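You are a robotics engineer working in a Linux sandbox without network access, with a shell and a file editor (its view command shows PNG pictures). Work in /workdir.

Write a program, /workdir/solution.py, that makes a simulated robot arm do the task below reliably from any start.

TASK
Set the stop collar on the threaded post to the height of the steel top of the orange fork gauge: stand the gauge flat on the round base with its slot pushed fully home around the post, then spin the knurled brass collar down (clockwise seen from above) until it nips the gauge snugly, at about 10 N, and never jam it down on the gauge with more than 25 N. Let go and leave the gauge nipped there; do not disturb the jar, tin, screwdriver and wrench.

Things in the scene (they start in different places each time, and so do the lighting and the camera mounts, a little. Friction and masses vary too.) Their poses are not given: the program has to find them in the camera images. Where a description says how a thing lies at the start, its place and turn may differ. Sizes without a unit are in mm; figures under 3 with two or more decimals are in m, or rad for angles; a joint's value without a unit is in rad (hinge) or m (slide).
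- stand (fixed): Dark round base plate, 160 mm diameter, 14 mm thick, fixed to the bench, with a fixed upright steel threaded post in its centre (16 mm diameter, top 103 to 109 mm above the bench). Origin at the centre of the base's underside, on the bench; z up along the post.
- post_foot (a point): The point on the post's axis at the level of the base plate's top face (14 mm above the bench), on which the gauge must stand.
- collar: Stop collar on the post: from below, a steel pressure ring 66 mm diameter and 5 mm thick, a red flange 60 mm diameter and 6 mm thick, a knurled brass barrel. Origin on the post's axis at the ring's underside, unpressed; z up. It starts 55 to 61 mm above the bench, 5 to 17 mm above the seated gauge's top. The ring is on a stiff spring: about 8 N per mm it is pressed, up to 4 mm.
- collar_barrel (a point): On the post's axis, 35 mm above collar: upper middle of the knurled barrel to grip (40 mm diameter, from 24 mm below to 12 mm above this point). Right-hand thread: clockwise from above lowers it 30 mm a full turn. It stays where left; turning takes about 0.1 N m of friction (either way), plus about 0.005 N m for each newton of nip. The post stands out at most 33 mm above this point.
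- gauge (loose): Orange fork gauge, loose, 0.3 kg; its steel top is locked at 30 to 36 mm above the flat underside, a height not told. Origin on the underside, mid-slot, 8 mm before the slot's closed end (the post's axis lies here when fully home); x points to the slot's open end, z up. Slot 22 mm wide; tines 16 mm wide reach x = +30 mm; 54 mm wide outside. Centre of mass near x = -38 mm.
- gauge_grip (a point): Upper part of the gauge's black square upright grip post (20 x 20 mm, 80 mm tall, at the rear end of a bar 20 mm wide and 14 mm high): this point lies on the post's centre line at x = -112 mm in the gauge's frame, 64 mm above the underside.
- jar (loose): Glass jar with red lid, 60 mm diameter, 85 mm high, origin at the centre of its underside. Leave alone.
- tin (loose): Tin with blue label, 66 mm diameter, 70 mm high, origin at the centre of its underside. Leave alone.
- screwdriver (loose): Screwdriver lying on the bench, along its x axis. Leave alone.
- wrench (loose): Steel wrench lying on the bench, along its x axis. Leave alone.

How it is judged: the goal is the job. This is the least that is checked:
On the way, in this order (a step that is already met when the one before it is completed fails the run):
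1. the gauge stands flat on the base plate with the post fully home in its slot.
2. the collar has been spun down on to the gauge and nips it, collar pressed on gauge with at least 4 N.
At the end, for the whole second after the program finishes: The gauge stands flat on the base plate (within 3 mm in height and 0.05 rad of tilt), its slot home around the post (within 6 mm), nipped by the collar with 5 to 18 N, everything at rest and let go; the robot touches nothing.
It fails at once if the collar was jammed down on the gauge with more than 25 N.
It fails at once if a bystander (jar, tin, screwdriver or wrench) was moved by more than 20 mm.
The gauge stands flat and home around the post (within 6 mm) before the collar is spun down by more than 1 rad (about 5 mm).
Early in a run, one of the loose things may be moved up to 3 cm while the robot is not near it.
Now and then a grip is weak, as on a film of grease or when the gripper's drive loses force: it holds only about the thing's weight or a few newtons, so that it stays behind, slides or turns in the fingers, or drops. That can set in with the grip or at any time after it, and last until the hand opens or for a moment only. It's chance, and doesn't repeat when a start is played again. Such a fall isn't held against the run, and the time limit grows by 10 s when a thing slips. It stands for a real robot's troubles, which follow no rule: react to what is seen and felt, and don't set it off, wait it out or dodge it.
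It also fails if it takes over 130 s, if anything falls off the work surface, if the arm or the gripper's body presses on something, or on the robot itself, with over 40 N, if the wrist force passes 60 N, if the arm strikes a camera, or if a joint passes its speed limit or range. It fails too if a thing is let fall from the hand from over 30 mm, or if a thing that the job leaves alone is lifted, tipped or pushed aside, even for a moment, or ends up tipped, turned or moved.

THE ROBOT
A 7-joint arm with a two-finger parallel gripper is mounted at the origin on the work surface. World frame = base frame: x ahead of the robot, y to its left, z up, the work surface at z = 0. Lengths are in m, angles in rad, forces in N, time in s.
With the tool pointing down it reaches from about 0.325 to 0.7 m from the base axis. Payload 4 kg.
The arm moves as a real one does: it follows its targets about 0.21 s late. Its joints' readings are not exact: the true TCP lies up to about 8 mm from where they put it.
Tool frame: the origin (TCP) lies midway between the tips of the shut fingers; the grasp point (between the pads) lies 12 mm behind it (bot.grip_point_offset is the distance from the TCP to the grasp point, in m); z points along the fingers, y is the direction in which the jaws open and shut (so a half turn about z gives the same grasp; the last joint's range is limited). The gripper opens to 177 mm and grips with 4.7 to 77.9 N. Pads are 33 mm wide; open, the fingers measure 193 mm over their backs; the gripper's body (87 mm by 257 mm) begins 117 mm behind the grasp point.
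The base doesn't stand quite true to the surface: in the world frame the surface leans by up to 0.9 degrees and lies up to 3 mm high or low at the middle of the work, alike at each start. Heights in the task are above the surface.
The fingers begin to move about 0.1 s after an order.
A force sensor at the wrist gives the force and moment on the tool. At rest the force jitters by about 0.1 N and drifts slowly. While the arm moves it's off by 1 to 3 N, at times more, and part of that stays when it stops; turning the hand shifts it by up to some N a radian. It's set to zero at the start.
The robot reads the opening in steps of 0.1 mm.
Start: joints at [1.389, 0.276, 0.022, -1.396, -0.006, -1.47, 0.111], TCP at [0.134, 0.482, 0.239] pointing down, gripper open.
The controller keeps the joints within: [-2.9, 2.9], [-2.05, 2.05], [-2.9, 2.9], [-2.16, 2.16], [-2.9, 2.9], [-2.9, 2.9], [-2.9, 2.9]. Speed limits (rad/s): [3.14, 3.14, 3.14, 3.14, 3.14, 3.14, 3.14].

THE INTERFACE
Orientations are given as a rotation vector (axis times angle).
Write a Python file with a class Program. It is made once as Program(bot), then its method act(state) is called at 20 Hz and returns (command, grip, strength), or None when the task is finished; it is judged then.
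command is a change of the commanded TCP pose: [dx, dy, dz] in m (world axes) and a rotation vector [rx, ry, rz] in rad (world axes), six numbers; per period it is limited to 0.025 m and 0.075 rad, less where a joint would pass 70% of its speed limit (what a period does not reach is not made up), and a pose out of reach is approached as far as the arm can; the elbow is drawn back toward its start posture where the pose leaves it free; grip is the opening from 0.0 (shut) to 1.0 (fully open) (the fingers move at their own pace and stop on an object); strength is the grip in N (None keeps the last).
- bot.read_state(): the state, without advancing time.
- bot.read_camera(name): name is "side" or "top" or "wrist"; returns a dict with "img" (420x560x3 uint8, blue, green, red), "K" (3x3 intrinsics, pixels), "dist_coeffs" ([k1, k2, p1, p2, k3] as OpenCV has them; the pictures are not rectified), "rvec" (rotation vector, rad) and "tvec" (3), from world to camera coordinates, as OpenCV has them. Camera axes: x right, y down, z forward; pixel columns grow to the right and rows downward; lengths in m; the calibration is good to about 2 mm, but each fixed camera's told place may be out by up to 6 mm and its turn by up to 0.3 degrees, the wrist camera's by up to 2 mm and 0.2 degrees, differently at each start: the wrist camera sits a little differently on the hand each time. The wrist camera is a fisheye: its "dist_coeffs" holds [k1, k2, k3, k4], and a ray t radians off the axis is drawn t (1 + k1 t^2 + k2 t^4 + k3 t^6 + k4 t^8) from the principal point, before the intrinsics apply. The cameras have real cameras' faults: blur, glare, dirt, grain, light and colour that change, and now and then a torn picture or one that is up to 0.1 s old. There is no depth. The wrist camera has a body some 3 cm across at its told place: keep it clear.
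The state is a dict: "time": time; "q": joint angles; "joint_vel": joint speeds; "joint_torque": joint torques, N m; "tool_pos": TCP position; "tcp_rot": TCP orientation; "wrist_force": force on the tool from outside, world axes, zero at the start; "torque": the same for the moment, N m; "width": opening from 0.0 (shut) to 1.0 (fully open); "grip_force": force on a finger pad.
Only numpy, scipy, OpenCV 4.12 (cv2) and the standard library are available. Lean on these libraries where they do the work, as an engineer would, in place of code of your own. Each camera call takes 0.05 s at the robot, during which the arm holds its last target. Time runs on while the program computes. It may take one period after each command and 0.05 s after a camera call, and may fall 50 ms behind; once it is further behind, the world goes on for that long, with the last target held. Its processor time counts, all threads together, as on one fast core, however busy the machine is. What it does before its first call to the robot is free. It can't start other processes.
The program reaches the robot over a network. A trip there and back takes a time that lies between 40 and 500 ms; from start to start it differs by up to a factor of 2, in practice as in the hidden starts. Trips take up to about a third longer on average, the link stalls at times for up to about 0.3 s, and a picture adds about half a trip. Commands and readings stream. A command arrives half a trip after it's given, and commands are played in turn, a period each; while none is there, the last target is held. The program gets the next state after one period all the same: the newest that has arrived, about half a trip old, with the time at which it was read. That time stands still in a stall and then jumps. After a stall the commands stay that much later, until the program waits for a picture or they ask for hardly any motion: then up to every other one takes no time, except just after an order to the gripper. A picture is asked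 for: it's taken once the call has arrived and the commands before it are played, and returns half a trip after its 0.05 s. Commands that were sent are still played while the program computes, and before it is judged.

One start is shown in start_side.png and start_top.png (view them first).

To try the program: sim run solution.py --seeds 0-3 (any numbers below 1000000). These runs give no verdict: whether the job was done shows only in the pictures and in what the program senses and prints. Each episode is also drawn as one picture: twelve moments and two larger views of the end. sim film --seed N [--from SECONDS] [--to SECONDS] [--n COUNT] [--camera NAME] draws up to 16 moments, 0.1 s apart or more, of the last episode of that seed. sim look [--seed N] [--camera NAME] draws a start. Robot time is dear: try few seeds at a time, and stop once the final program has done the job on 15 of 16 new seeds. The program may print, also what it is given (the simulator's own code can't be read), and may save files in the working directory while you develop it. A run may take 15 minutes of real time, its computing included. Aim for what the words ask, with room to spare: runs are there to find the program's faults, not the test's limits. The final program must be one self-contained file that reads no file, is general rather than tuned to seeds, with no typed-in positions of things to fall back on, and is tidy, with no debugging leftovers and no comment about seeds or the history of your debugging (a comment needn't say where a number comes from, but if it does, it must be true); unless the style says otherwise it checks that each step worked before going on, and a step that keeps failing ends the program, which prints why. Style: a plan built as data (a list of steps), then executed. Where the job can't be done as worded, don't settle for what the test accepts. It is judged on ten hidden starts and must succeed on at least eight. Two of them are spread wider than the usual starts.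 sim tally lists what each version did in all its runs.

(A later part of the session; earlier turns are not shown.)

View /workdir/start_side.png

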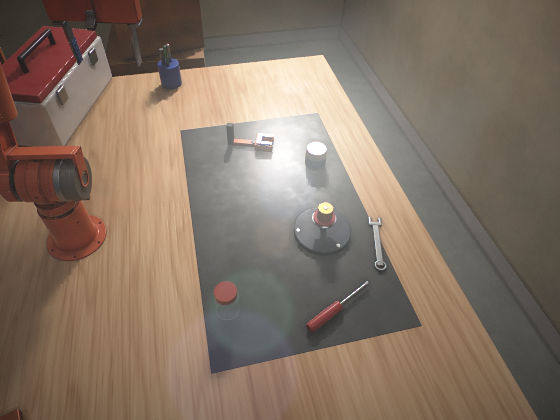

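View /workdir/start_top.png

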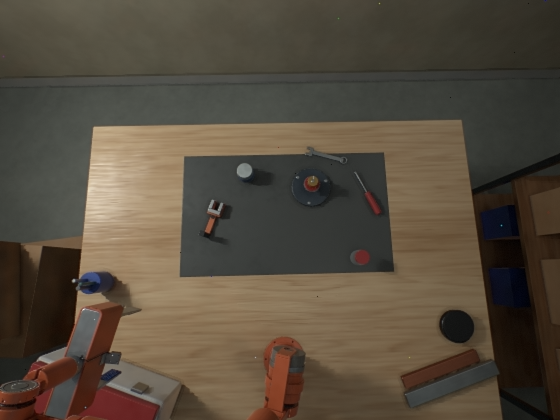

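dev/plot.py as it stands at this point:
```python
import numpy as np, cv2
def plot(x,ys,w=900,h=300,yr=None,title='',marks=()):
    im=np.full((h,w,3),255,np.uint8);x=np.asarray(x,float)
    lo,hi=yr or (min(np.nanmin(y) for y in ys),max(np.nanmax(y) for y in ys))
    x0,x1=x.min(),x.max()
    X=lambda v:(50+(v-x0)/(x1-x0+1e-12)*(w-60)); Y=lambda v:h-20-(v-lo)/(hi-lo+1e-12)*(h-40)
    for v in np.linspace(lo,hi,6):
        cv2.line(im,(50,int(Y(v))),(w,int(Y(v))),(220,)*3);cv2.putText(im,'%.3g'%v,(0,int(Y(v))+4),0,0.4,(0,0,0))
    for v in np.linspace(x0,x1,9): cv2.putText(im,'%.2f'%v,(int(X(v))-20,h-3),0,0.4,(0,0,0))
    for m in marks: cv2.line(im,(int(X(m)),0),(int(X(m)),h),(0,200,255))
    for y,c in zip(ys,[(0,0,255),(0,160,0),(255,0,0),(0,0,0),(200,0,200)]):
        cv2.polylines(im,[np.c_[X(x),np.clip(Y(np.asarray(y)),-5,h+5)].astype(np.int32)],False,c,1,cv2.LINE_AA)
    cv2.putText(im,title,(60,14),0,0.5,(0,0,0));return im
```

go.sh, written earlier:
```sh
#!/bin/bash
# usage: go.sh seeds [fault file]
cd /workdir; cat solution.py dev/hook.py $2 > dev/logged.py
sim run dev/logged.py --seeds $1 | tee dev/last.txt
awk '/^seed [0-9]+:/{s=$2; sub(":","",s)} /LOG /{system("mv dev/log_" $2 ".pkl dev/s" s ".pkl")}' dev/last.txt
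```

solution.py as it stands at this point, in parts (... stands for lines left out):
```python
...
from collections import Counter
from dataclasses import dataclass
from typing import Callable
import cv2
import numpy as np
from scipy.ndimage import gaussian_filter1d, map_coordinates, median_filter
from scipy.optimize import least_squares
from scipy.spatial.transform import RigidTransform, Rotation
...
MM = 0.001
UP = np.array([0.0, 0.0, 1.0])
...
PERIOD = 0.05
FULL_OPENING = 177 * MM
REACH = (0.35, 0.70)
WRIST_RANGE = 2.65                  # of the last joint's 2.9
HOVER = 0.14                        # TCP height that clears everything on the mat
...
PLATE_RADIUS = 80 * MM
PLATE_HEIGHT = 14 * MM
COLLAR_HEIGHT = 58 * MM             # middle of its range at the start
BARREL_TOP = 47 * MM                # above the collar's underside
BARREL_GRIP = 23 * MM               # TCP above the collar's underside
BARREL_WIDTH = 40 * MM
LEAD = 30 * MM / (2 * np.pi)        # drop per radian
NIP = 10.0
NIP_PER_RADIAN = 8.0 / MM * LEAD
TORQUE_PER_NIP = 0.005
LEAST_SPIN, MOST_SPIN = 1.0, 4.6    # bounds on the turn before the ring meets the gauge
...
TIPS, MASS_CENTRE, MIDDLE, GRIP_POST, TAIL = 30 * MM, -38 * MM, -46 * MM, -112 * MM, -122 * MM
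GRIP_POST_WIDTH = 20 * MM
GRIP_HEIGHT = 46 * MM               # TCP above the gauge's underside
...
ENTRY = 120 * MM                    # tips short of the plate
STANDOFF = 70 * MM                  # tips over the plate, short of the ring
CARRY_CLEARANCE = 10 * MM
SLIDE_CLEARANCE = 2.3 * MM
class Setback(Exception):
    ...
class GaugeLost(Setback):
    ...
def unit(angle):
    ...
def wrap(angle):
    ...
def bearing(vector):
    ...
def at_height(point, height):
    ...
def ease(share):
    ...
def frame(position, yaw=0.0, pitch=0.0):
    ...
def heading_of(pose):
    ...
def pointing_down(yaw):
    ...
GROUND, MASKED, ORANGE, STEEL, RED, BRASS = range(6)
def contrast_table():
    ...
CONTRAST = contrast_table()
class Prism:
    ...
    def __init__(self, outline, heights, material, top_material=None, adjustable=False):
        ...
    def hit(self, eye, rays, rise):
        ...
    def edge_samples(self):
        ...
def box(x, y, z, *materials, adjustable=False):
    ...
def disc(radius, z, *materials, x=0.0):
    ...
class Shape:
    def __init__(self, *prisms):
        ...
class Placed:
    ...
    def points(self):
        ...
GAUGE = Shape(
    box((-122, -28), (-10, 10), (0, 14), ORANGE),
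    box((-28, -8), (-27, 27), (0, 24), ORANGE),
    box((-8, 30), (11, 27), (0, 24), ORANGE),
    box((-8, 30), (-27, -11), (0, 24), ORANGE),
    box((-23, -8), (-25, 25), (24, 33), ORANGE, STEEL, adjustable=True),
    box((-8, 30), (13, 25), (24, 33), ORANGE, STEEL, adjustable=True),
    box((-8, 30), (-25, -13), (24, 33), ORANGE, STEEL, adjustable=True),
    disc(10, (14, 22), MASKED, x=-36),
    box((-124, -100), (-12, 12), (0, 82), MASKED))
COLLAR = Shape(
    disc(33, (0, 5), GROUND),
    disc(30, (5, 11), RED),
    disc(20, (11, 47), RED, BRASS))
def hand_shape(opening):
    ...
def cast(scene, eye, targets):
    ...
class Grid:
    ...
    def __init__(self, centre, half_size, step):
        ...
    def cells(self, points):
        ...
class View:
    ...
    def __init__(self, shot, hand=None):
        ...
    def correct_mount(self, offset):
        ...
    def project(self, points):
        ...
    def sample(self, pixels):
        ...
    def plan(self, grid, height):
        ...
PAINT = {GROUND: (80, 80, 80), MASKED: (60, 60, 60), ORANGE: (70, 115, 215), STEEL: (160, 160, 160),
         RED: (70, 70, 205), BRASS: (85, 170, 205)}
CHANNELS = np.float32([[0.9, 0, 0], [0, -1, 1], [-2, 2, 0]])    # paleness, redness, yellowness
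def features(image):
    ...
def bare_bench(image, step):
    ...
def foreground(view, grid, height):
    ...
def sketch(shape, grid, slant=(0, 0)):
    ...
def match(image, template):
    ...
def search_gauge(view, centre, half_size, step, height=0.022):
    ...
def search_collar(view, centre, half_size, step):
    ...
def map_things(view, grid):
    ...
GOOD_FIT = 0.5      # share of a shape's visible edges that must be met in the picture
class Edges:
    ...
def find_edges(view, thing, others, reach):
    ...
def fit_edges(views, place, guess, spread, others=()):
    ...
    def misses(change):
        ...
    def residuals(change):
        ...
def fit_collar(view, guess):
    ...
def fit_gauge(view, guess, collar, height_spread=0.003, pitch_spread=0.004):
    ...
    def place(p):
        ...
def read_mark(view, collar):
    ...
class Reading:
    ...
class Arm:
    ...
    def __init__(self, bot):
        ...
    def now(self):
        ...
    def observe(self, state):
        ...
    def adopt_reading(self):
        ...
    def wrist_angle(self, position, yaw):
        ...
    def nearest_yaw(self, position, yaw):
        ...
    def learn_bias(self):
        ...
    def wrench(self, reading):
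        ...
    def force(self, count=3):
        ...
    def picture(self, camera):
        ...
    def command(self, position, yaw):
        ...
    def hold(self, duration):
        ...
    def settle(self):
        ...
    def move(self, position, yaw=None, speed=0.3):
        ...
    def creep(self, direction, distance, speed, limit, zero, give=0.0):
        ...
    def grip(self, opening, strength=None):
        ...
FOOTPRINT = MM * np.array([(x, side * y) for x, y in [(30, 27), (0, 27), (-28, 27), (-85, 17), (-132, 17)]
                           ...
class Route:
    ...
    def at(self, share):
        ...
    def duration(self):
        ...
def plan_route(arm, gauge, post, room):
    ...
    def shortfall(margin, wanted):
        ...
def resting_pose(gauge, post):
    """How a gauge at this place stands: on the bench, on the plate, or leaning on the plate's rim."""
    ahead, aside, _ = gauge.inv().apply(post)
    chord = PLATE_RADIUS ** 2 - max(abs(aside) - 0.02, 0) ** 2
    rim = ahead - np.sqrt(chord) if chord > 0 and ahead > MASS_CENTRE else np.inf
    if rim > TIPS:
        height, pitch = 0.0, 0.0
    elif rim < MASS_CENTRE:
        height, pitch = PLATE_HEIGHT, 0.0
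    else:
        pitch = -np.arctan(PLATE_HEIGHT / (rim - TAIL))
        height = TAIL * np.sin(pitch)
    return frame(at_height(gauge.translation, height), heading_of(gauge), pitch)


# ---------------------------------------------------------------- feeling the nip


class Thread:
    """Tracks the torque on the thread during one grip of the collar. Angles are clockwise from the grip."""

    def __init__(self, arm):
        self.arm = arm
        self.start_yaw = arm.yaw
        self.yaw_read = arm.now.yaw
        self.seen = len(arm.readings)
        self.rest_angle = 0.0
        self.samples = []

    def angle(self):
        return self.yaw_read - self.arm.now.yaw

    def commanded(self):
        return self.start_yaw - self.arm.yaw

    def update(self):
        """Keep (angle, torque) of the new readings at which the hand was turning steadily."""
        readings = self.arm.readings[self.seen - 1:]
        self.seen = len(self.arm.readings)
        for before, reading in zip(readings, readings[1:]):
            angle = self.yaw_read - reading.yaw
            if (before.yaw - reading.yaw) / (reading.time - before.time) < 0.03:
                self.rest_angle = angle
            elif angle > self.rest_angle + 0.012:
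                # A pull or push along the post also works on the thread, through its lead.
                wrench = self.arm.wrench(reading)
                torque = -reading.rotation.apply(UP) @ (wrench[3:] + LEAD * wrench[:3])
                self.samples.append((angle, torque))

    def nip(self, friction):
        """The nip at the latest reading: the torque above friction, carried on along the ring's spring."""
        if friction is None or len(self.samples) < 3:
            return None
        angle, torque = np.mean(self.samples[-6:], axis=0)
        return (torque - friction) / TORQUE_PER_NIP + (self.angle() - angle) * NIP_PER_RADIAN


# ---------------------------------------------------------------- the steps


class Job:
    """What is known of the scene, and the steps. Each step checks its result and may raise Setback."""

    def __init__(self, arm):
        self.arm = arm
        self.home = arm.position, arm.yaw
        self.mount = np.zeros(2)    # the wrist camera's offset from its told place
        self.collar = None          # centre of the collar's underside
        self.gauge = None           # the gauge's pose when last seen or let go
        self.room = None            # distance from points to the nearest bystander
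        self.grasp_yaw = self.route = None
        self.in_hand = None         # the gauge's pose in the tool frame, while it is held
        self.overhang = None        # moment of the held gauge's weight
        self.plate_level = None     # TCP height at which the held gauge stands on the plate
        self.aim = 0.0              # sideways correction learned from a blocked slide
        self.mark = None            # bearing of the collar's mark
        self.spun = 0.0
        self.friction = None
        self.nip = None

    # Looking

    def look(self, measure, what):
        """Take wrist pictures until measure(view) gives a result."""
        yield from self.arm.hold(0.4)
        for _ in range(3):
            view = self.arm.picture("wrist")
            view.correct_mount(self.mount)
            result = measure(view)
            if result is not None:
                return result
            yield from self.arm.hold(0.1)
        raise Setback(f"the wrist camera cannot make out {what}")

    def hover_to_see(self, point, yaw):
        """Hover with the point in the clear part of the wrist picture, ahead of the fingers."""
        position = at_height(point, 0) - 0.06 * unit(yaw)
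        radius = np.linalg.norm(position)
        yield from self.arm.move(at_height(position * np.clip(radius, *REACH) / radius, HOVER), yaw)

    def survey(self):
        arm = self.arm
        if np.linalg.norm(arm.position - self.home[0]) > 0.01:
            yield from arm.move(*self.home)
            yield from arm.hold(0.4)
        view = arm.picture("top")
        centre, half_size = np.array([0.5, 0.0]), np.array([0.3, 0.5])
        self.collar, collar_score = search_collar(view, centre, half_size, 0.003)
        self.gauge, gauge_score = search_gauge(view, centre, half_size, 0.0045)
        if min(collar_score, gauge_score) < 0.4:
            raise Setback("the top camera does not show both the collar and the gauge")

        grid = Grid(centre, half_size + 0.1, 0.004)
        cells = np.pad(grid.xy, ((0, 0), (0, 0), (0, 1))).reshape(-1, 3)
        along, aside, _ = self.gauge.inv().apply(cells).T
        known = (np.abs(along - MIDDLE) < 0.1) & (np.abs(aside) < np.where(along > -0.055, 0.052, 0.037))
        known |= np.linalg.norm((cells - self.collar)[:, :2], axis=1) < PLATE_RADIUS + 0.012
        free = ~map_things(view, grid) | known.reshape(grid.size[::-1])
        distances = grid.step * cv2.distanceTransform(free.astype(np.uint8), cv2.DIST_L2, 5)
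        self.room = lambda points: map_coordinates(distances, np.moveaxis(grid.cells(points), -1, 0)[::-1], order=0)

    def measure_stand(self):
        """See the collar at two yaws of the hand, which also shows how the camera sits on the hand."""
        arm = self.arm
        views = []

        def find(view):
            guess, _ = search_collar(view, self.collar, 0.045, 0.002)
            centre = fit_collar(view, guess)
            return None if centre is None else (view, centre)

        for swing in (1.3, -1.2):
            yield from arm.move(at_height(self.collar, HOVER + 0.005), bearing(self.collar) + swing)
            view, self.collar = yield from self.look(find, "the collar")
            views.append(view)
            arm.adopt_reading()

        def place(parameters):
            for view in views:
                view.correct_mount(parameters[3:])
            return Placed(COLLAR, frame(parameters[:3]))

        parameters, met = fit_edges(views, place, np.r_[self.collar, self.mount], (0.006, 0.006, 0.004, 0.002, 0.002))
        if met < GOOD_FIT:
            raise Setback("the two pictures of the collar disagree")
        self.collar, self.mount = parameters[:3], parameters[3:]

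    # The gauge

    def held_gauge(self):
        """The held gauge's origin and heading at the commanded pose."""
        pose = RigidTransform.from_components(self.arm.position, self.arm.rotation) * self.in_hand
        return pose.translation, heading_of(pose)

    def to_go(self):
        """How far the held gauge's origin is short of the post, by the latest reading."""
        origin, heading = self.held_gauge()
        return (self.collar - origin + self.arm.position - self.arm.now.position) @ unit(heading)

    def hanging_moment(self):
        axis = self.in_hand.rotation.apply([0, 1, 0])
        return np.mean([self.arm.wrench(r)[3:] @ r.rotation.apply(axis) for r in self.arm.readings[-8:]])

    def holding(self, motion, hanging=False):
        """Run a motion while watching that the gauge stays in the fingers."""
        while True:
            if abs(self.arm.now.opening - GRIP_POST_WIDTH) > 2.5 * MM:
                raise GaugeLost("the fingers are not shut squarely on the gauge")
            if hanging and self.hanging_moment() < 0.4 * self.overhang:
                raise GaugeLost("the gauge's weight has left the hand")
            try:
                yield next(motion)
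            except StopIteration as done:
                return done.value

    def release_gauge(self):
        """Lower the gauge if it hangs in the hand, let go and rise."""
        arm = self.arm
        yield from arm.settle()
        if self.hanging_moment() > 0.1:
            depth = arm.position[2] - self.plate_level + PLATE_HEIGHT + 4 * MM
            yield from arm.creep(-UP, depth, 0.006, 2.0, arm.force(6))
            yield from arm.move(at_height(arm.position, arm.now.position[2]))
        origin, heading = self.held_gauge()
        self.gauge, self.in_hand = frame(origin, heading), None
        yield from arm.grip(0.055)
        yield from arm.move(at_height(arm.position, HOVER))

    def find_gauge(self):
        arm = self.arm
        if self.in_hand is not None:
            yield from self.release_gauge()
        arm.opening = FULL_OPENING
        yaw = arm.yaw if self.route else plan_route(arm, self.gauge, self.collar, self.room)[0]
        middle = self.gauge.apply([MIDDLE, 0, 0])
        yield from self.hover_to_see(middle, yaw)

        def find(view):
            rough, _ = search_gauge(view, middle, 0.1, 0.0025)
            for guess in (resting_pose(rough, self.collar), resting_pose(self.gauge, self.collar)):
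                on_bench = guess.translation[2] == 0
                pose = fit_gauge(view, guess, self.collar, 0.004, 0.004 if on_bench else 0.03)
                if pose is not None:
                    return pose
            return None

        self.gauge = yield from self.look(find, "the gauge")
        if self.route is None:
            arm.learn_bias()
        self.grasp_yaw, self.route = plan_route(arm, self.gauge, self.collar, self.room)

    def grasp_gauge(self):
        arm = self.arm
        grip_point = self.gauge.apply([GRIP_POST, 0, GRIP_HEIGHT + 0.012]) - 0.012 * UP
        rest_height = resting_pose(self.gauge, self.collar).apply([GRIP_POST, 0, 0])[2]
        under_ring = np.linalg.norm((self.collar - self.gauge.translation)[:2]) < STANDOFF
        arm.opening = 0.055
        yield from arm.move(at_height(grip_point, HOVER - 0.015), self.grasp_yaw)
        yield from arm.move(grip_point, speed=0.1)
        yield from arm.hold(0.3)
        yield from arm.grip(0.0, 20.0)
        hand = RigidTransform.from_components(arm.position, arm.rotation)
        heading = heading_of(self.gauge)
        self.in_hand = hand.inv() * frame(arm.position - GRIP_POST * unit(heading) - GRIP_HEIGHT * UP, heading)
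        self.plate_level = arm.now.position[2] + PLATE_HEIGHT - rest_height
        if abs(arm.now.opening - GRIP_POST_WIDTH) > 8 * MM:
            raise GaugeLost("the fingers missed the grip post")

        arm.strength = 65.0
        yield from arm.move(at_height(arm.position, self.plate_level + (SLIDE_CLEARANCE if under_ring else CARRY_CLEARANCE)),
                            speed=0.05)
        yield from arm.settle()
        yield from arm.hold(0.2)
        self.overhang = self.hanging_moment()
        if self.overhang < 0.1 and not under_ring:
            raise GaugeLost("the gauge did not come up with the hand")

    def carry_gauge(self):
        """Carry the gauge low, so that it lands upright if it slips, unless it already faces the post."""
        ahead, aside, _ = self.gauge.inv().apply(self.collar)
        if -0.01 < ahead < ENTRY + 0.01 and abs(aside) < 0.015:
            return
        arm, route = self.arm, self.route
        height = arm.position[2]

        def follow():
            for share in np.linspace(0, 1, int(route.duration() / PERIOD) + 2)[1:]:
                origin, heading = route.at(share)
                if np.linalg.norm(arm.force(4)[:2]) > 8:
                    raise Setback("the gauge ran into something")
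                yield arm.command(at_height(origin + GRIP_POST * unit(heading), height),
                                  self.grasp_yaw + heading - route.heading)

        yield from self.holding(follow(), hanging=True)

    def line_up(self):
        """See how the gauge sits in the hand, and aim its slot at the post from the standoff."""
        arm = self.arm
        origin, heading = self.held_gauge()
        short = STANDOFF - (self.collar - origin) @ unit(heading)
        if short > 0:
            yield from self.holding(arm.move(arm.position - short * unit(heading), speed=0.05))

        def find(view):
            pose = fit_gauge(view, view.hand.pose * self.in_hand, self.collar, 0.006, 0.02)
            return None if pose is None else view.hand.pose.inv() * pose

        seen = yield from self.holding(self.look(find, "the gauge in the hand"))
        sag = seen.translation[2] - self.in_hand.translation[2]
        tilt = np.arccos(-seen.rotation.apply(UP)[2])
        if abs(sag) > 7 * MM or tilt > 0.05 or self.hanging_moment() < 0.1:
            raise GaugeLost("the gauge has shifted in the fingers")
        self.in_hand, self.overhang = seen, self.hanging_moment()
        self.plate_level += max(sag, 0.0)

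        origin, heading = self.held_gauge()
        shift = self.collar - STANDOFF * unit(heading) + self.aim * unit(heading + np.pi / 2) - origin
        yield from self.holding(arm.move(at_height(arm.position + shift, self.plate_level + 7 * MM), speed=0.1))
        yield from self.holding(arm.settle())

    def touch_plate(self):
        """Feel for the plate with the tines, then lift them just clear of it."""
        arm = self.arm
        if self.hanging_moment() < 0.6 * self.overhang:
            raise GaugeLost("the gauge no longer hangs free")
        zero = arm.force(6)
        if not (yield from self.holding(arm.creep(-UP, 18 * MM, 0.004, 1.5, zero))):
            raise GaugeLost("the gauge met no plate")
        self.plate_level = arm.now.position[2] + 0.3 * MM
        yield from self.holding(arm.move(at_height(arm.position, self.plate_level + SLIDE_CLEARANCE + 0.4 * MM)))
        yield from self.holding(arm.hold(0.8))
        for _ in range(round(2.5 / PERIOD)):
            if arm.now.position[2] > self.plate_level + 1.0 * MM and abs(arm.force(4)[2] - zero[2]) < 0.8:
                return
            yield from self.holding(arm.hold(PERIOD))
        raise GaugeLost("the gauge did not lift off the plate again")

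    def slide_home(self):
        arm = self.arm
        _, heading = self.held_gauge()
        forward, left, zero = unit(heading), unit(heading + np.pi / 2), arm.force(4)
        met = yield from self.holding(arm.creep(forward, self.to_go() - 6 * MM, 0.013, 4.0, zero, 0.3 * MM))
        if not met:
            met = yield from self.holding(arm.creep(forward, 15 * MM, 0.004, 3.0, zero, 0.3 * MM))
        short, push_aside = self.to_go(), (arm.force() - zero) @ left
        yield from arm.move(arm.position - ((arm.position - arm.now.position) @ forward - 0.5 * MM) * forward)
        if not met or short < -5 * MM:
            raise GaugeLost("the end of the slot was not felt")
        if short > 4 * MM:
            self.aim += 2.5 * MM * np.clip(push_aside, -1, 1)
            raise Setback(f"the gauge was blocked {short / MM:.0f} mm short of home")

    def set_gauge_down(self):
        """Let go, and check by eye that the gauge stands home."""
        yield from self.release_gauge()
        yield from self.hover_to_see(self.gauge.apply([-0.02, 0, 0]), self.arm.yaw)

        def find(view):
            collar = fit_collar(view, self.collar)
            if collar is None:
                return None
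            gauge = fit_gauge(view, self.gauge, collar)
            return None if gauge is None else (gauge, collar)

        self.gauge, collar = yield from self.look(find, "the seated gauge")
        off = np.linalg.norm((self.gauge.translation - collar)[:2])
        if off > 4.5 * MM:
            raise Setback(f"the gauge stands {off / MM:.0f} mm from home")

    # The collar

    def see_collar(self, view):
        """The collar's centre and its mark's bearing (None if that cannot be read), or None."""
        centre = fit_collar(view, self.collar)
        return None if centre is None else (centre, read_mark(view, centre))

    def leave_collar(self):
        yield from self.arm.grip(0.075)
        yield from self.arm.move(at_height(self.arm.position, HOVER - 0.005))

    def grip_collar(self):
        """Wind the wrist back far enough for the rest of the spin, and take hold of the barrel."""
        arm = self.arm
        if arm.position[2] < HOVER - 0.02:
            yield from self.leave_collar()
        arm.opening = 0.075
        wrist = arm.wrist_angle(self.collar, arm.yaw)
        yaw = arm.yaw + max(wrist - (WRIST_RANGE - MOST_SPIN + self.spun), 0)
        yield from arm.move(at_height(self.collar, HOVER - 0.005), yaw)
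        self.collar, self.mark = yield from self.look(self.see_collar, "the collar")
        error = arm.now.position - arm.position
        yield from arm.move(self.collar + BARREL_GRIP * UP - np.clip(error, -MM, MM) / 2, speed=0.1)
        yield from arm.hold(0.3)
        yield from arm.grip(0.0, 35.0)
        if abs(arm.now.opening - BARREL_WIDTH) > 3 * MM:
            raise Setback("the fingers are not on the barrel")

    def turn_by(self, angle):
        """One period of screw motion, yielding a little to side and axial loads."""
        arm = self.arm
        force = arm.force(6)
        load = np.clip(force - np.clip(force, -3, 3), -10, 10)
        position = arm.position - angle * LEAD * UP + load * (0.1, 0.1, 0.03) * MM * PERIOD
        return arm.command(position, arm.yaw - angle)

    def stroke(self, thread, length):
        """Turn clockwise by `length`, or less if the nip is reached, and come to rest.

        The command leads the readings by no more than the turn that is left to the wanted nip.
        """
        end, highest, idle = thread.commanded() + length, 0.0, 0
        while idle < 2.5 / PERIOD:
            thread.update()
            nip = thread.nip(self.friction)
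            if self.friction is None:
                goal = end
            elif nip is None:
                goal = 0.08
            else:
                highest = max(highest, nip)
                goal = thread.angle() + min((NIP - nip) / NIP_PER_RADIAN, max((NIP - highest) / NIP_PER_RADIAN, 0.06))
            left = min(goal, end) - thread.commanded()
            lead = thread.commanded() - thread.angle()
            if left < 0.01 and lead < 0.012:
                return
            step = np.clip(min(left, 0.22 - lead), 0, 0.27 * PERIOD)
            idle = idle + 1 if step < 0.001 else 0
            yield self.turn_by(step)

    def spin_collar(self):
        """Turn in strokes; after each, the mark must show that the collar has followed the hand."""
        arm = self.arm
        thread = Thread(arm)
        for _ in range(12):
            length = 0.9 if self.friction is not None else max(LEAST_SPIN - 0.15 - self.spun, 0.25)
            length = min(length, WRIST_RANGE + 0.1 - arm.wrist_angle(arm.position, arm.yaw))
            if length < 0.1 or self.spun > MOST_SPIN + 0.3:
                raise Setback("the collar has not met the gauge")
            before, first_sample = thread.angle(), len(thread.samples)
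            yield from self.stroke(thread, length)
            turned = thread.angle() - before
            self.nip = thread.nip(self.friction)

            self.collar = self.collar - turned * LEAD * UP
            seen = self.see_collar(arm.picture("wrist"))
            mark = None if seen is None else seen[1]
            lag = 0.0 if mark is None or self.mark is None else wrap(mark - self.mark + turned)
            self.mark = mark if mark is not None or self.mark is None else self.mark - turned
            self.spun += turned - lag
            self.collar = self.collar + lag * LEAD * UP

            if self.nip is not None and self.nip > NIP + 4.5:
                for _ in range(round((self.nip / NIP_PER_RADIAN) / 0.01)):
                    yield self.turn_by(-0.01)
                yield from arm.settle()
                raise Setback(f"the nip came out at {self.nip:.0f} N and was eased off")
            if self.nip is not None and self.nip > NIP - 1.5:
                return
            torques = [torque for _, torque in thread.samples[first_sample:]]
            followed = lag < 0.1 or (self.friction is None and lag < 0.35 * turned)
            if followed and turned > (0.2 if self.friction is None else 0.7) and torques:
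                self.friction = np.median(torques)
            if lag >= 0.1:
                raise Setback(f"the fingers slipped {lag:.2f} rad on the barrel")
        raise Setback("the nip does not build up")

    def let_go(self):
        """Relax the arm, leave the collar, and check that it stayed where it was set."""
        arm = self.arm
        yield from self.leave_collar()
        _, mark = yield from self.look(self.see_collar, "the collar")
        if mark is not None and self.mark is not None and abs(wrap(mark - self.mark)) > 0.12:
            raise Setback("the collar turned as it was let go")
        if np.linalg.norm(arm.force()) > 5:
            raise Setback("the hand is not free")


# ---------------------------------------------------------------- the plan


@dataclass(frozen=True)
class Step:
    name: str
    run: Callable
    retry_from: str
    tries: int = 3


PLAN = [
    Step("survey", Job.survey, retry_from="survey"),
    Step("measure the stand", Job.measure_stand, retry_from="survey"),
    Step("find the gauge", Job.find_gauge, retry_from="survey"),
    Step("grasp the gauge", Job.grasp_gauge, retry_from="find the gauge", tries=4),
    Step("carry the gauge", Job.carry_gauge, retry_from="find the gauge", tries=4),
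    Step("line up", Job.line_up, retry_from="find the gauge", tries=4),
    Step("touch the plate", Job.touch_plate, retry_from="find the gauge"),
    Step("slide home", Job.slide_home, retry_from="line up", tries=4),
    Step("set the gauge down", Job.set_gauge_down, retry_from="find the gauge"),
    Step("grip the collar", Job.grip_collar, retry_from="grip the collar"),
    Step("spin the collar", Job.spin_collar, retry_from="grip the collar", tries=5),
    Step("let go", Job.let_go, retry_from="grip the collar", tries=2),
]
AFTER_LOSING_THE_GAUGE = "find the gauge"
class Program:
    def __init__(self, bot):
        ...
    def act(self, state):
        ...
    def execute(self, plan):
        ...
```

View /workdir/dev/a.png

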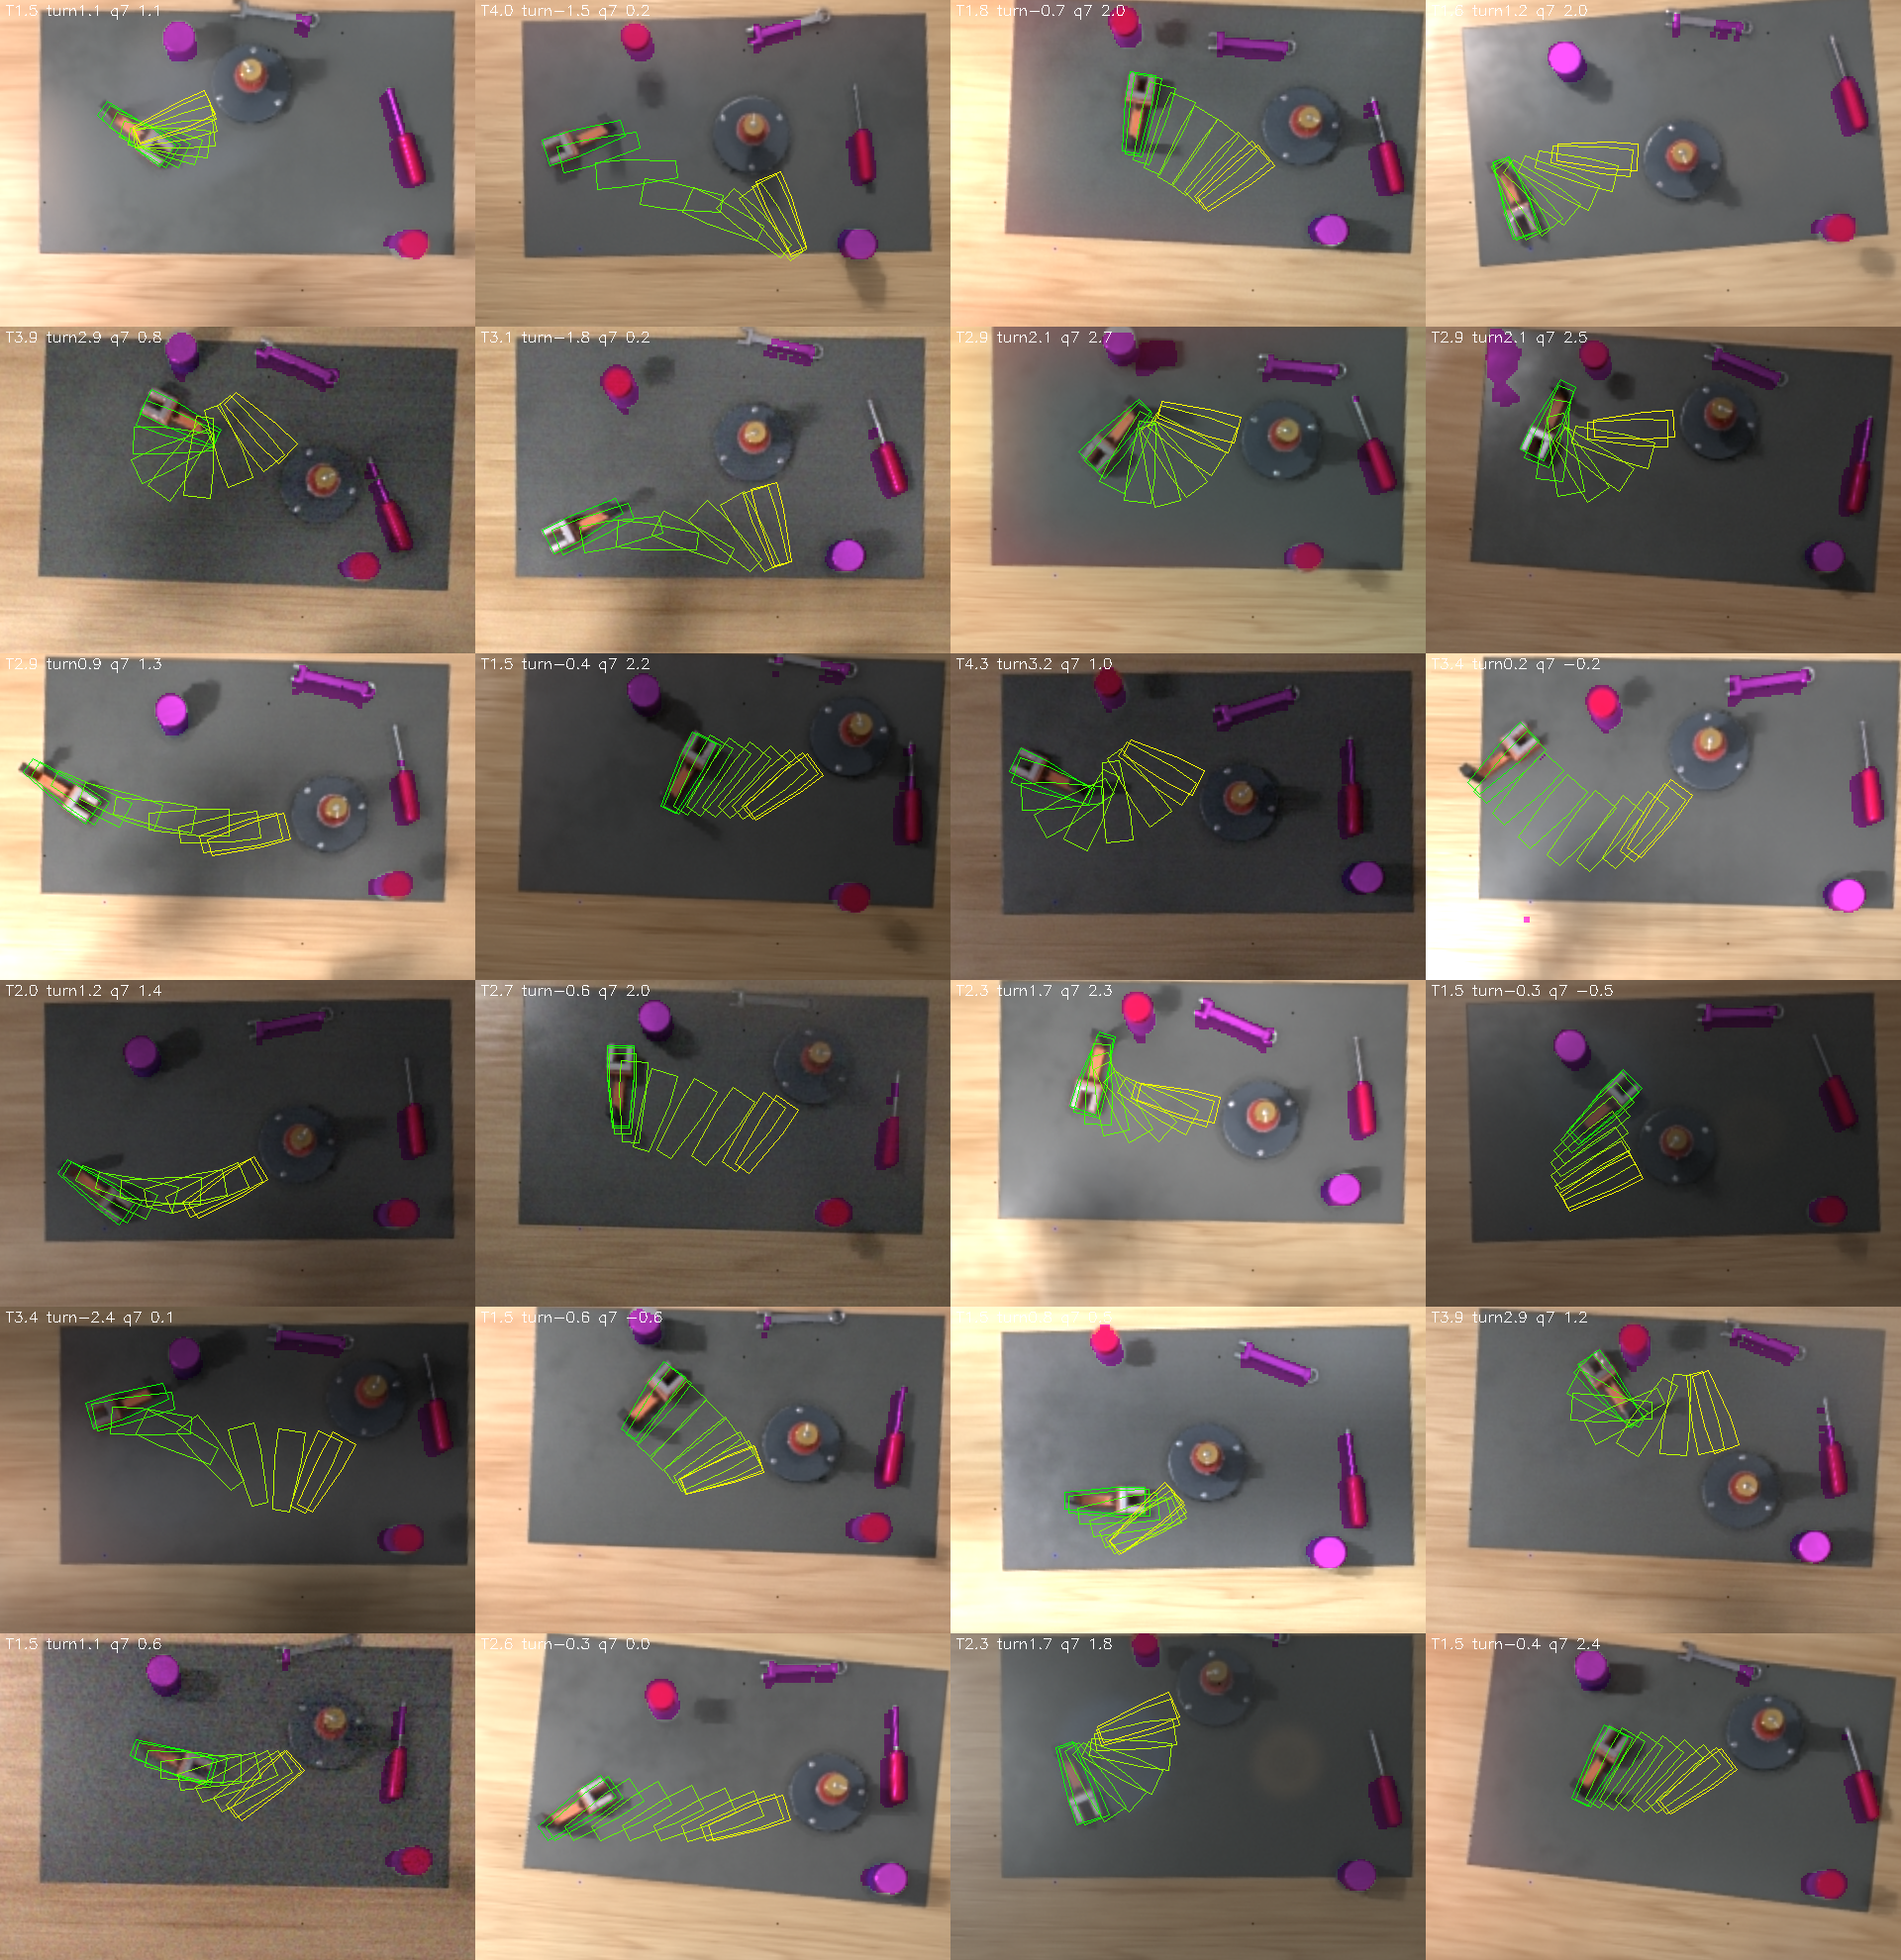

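```bash
cd /workdir; time dev/go.sh 0-1
```

```text
seed 0: ran (68.88 s, 3.04 s of it while the program computed)
  peaks (forces smoothed over 0.04 s; joint_speed as a share of its limit): {'wrist_N': 17.18, 'joint_speed': 0.4}
  printed:
    LOG 680135
    20.6 s, line up: the gauge has shifted in the fingers
    36.4 s, line up: the gauge has shifted in the fingers
    51.8 s, line up: the gauge has shifted in the fingers
    67.3 s, line up: the gauge has shifted in the fingers
    Giving up: 'line up' failed 4 times.
    survey@0 measure@0 find@10 grasp@13 carry@18 line@20 find@21 grasp@30 carry@35 line@35 find@36 grasp@46 carry@51 line@51 find@52 grasp@61 carry@66 line@66
seed 1: ran (99.21 s, 3.48 s of it while the program computed)
  peaks (forces smoothed over 0.04 s; joint_speed as a share of its limit): {'wrist_N': 11.88, 'joint_speed': 0.41}
  printed:
    LOG 680108
    22.3 s, line up: the gauge has shifted in the fingers
    61.4 s, set the gauge down: the wrist camera cannot make out the seated gauge
    71.9 s, line up: the gauge has shifted in the fingers
    83.5 s, line up: the gauge has shifted in the fingers
    97.7 s, line up: the gauge has shifted in the fingers
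    Giving up: 'line up' failed 4 times.
    survey@0 measure@0 find@9 grasp@12 carry@18 line@21 find@22 grasp@31 carry@39 line@39 touch@42 slide@46 set@54 find@61 grasp@63 carry@69 line@69 find@72 grasp@77 carry@83 line@83 find@83 grasp@91 carry@97 line@97
seed 0 drawn, picture: /workdir/pics/film_4_0.png
seed 1 drawn, picture: /workdir/pics/film_4_1.png
2 run

real	1m12.768s
user	0m0.029s
sys	0m0.018s
```

```bash
cd /workdir; cat > dev/an.py <<'E'
import sys;sys.path.insert(0,'.');sys.path.insert(0,'dev')
from solution import *
from plot import plot
import pickle
np.set_printoptions(precision=4,suppress=True,linewidth=220)
def load(s): return pickle.load(open(f'dev/s{s}.pkl','rb'))
def mk(L,i):
    n,c,st=L['shots'][i]
    if n!='wrist': return View(c)
    v=View(c,Placed(hand_shape(st['width']*0.177),RigidTransform.from_components(st['tool_pos'],Rotation.from_rotvec(st['tcp_rot']))))
    return v
def sheet(L,idx=None,name='a',sc=0.85):
    F={f[0]:f for f in L['fits']};ims=[]
    for i in idx or range(len(L['shots'])):
        v=mk(L,i);im=L['shots'][i][1]['img'].copy();txt='%d t%.1f'%(i,L['shots'][i][2]['time'])
        if i in F:
            p=F[i][2];v.correct_mount(L['measure the stand']['mount'] if i>1 and 'measure the stand' in L else np.zeros(2))
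            th=Placed(GAUGE,frame(p[:3],p[3],p[4]),p[5]) if len(p)==6 else Placed(COLLAR,frame(p[:3]))
            e=find_edges(v,th,(),2);txt+=' met %.2f'%F[i][3]
            if e:
                for q in v.project(th.points()[e.index]): cv2.circle(im,tuple(q.round().astype(int)),0,(0,255,0))
        cv2.putText(im,txt,(5,410),0,0.7,(255,255,255),2);ims.append(cv2.resize(im,None,fx=sc,fy=sc,interpolation=cv2.INTER_AREA))
    ims+=[ims[0]*0]*(-len(ims)%4);cv2.imwrite(f'dev/{name}.png',np.vstack([np.hstack(ims[i:i+4]) for i in range(0,len(ims),4)]))
def fits(L):
    for i,g,p,m in L['fits']: print(i,round(L['shots'][i][2]['time'],1),p,'d',(p-g)*1e3,round(m,2),'tcp',L['shots'][i][2]['tool_pos'])
if __name__=='__main__':
    L=load(sys.argv[1]);fits(L);sheet(L,[int(a) for a in sys.argv[2:]])
E
python3 dev/an.py 0 | head -8;python3 dev/an.py 1
```

View /workdir/dev/a.png

```text
1 5.9 [ 0.6566 -0.0219  0.0574] d [-0.503  -1.6907 -0.5889] 0.97 tcp [ 0.6637 -0.0262  0.1467]
2 9.8 [ 0.6576 -0.0203  0.058 ] d [-0.4929  1.2176 -0.0409] 1.0 tcp [ 0.6562 -0.0221  0.1456]
2 9.8 [ 0.6574 -0.0212  0.0578  0.0008  0.0005] d [-0.2322 -0.8893 -0.1696  0.7968  0.5067] 0.97 tcp [ 0.6562 -0.0221  0.1456]
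3 12.8 [ 0.5253  0.1528  0.0087 -2.238   0.153   0.0002] d [  1.0264   2.8732   8.7194 -38.9346 152.9794   0.1806] 0.7 tcp [0.5116 0.2375 0.14  ]
4 20.6 [ 0.6117  0.0908  0.0219 -1.1781  0.0223 -0.0001] d [ -1.2227   2.6598 -27.586   11.7161  22.7576  -0.1317] 0.95 tcp [0.5713 0.1921 0.0955]
5 30.1 [ 0.6125  0.0905  0.0078 -1.1882  0.0566 -0.0101] d [  1.0033   0.8304   7.7851  68.4611  56.5754 -10.0612] 0.9 tcp [0.5397 0.1108 0.1399]
6 36.4 [ 0.6127  0.087   0.0215 -1.1837  0.0323 -0.0003] d [ -1.2371  -0.4952 -16.6623   3.2021  32.1389  -0.2955] 0.98 tcp [0.572  0.1914 0.0842]
7 45.5 [ 0.6129  0.0881  0.0074 -1.1894  0.0575 -0.0104] d [  0.1655   1.2667   7.363   67.2784  57.4778 -10.4497] 0.92 tcp [0.5409 0.1078 0.14  ]
1 5.6 [ 0.5564 -0.0682  0.0574] d [-1.0313 -1.2842 -0.6307] 0.6 tcp [ 0.5577 -0.0639  0.1462]
2 9.4 [ 0.5603 -0.0664  0.0573] d [-0.1788  0.3    -0.6818] 0.58 tcp [ 0.5557 -0.0685  0.1461]
2 9.4 [ 0.5587 -0.068   0.0571  0.0012  0.002 ] d [-1.6281 -1.5844 -0.2298  1.1601  1.9941] 0.58 tcp [ 0.5557 -0.0685  0.1461]
3 12.5 [ 0.555   0.3158  0.004   1.9895 -0.0001 -0.0194] d [  1.8436   0.3516   3.9515 -52.5723  -0.109  -19.4246] 0.57 tcp [0.4899 0.2697 0.14  ]
4 22.3 [ 0.5967  0.0443  0.0175 -1.8958  0.0029 -0.0017] d [ -0.3569  -1.4111 -10.3672  -2.8095   3.0708  -1.7285] 0.6 tcp [0.6325 0.1519 0.0739]
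5 31.0 [ 0.5982  0.0473  0.0049 -1.8723  0.0001 -0.0095] d [ 1.4812  1.4652  4.9405 12.7028  0.136  -9.5117] 0.76 tcp [0.6683 0.0708 0.14  ]
6 40.2 [ 0.6001  0.0478  0.0242 -1.8765  0.0096 -0.0045] d [ 1.8804  0.5477 -2.9649 -5.1803  9.5588 -4.513 ] 0.76 tcp [0.6314 0.1542 0.0732]
7 60.1 [ 0.5586 -0.0688  0.0562] d [-0.0734 -0.8631 -0.8714] 0.44 tcp [ 0.5075 -0.0313  0.1399]
8 60.7 [ 0.5586 -0.0688  0.0563] d [-0.0976 -0.7894 -0.7585] 0.46 tcp [ 0.5074 -0.0314  0.14  ]
9 61.3 [ 0.5587 -0.0688  0.0564] d [-0.0003 -0.8323 -0.6745] 0.45 tcp [ 0.5074 -0.0315  0.14  ]
10 62.9 [0.6037 0.0716 0.0286 1.2647 0.     0.    ] d [-0.4813  0.149  28.6274  8.0406  0.0206  0.    ] 0.15 tcp [ 0.5153 -0.0078  0.14  ]
10 62.9 [ 0.5595 -0.0681  0.0201 -1.8782  0.1044 -0.0002] d [  0.8467   0.2247   6.1218  -0.7817 104.414   -0.1535] 0.84 tcp [ 0.5153 -0.0078  0.14  ]
11 71.9 [ 0.5796 -0.0007  0.0182 -1.8847  0.0073 -0.0043] d [ -1.2127   0.7891 -15.6803  -7.5869   7.0807  -4.3329] 0.79 tcp [0.6146 0.1053 0.0799]
12 77.4 [ 0.5806 -0.      0.022  -1.8823 -0.0487 -0.0132] d [  0.7239   1.1998   6.8853   2.6466  75.6536 -13.1613] 0.7 tcp [0.5375 0.0604 0.1399]
13 83.5 [ 0.5795 -0.0011  0.0324 -1.8868 -0.0511 -0.0044] d [ -2.0706  -3.6409  -6.9809  -5.5492 -51.3664  -4.4132] 0.82 tcp [0.6158 0.1092 0.0854]
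14 91.3 [ 0.5798 -0.0011  0.0216 -1.8721 -0.0593 -0.0136] d [  0.5794   0.976    6.3317  12.8107  66.0495 -13.5677] 0.71 tcp [0.5385 0.0646 0.1399]
15 97.7 [ 0.5796 -0.0001  0.0297 -1.8758 -0.0285 -0.0045] d [ -1.3788  -2.231   -8.0131  -4.6036 -28.7378  -4.4684] 0.83 tcp [0.6141 0.1091 0.0838]
```

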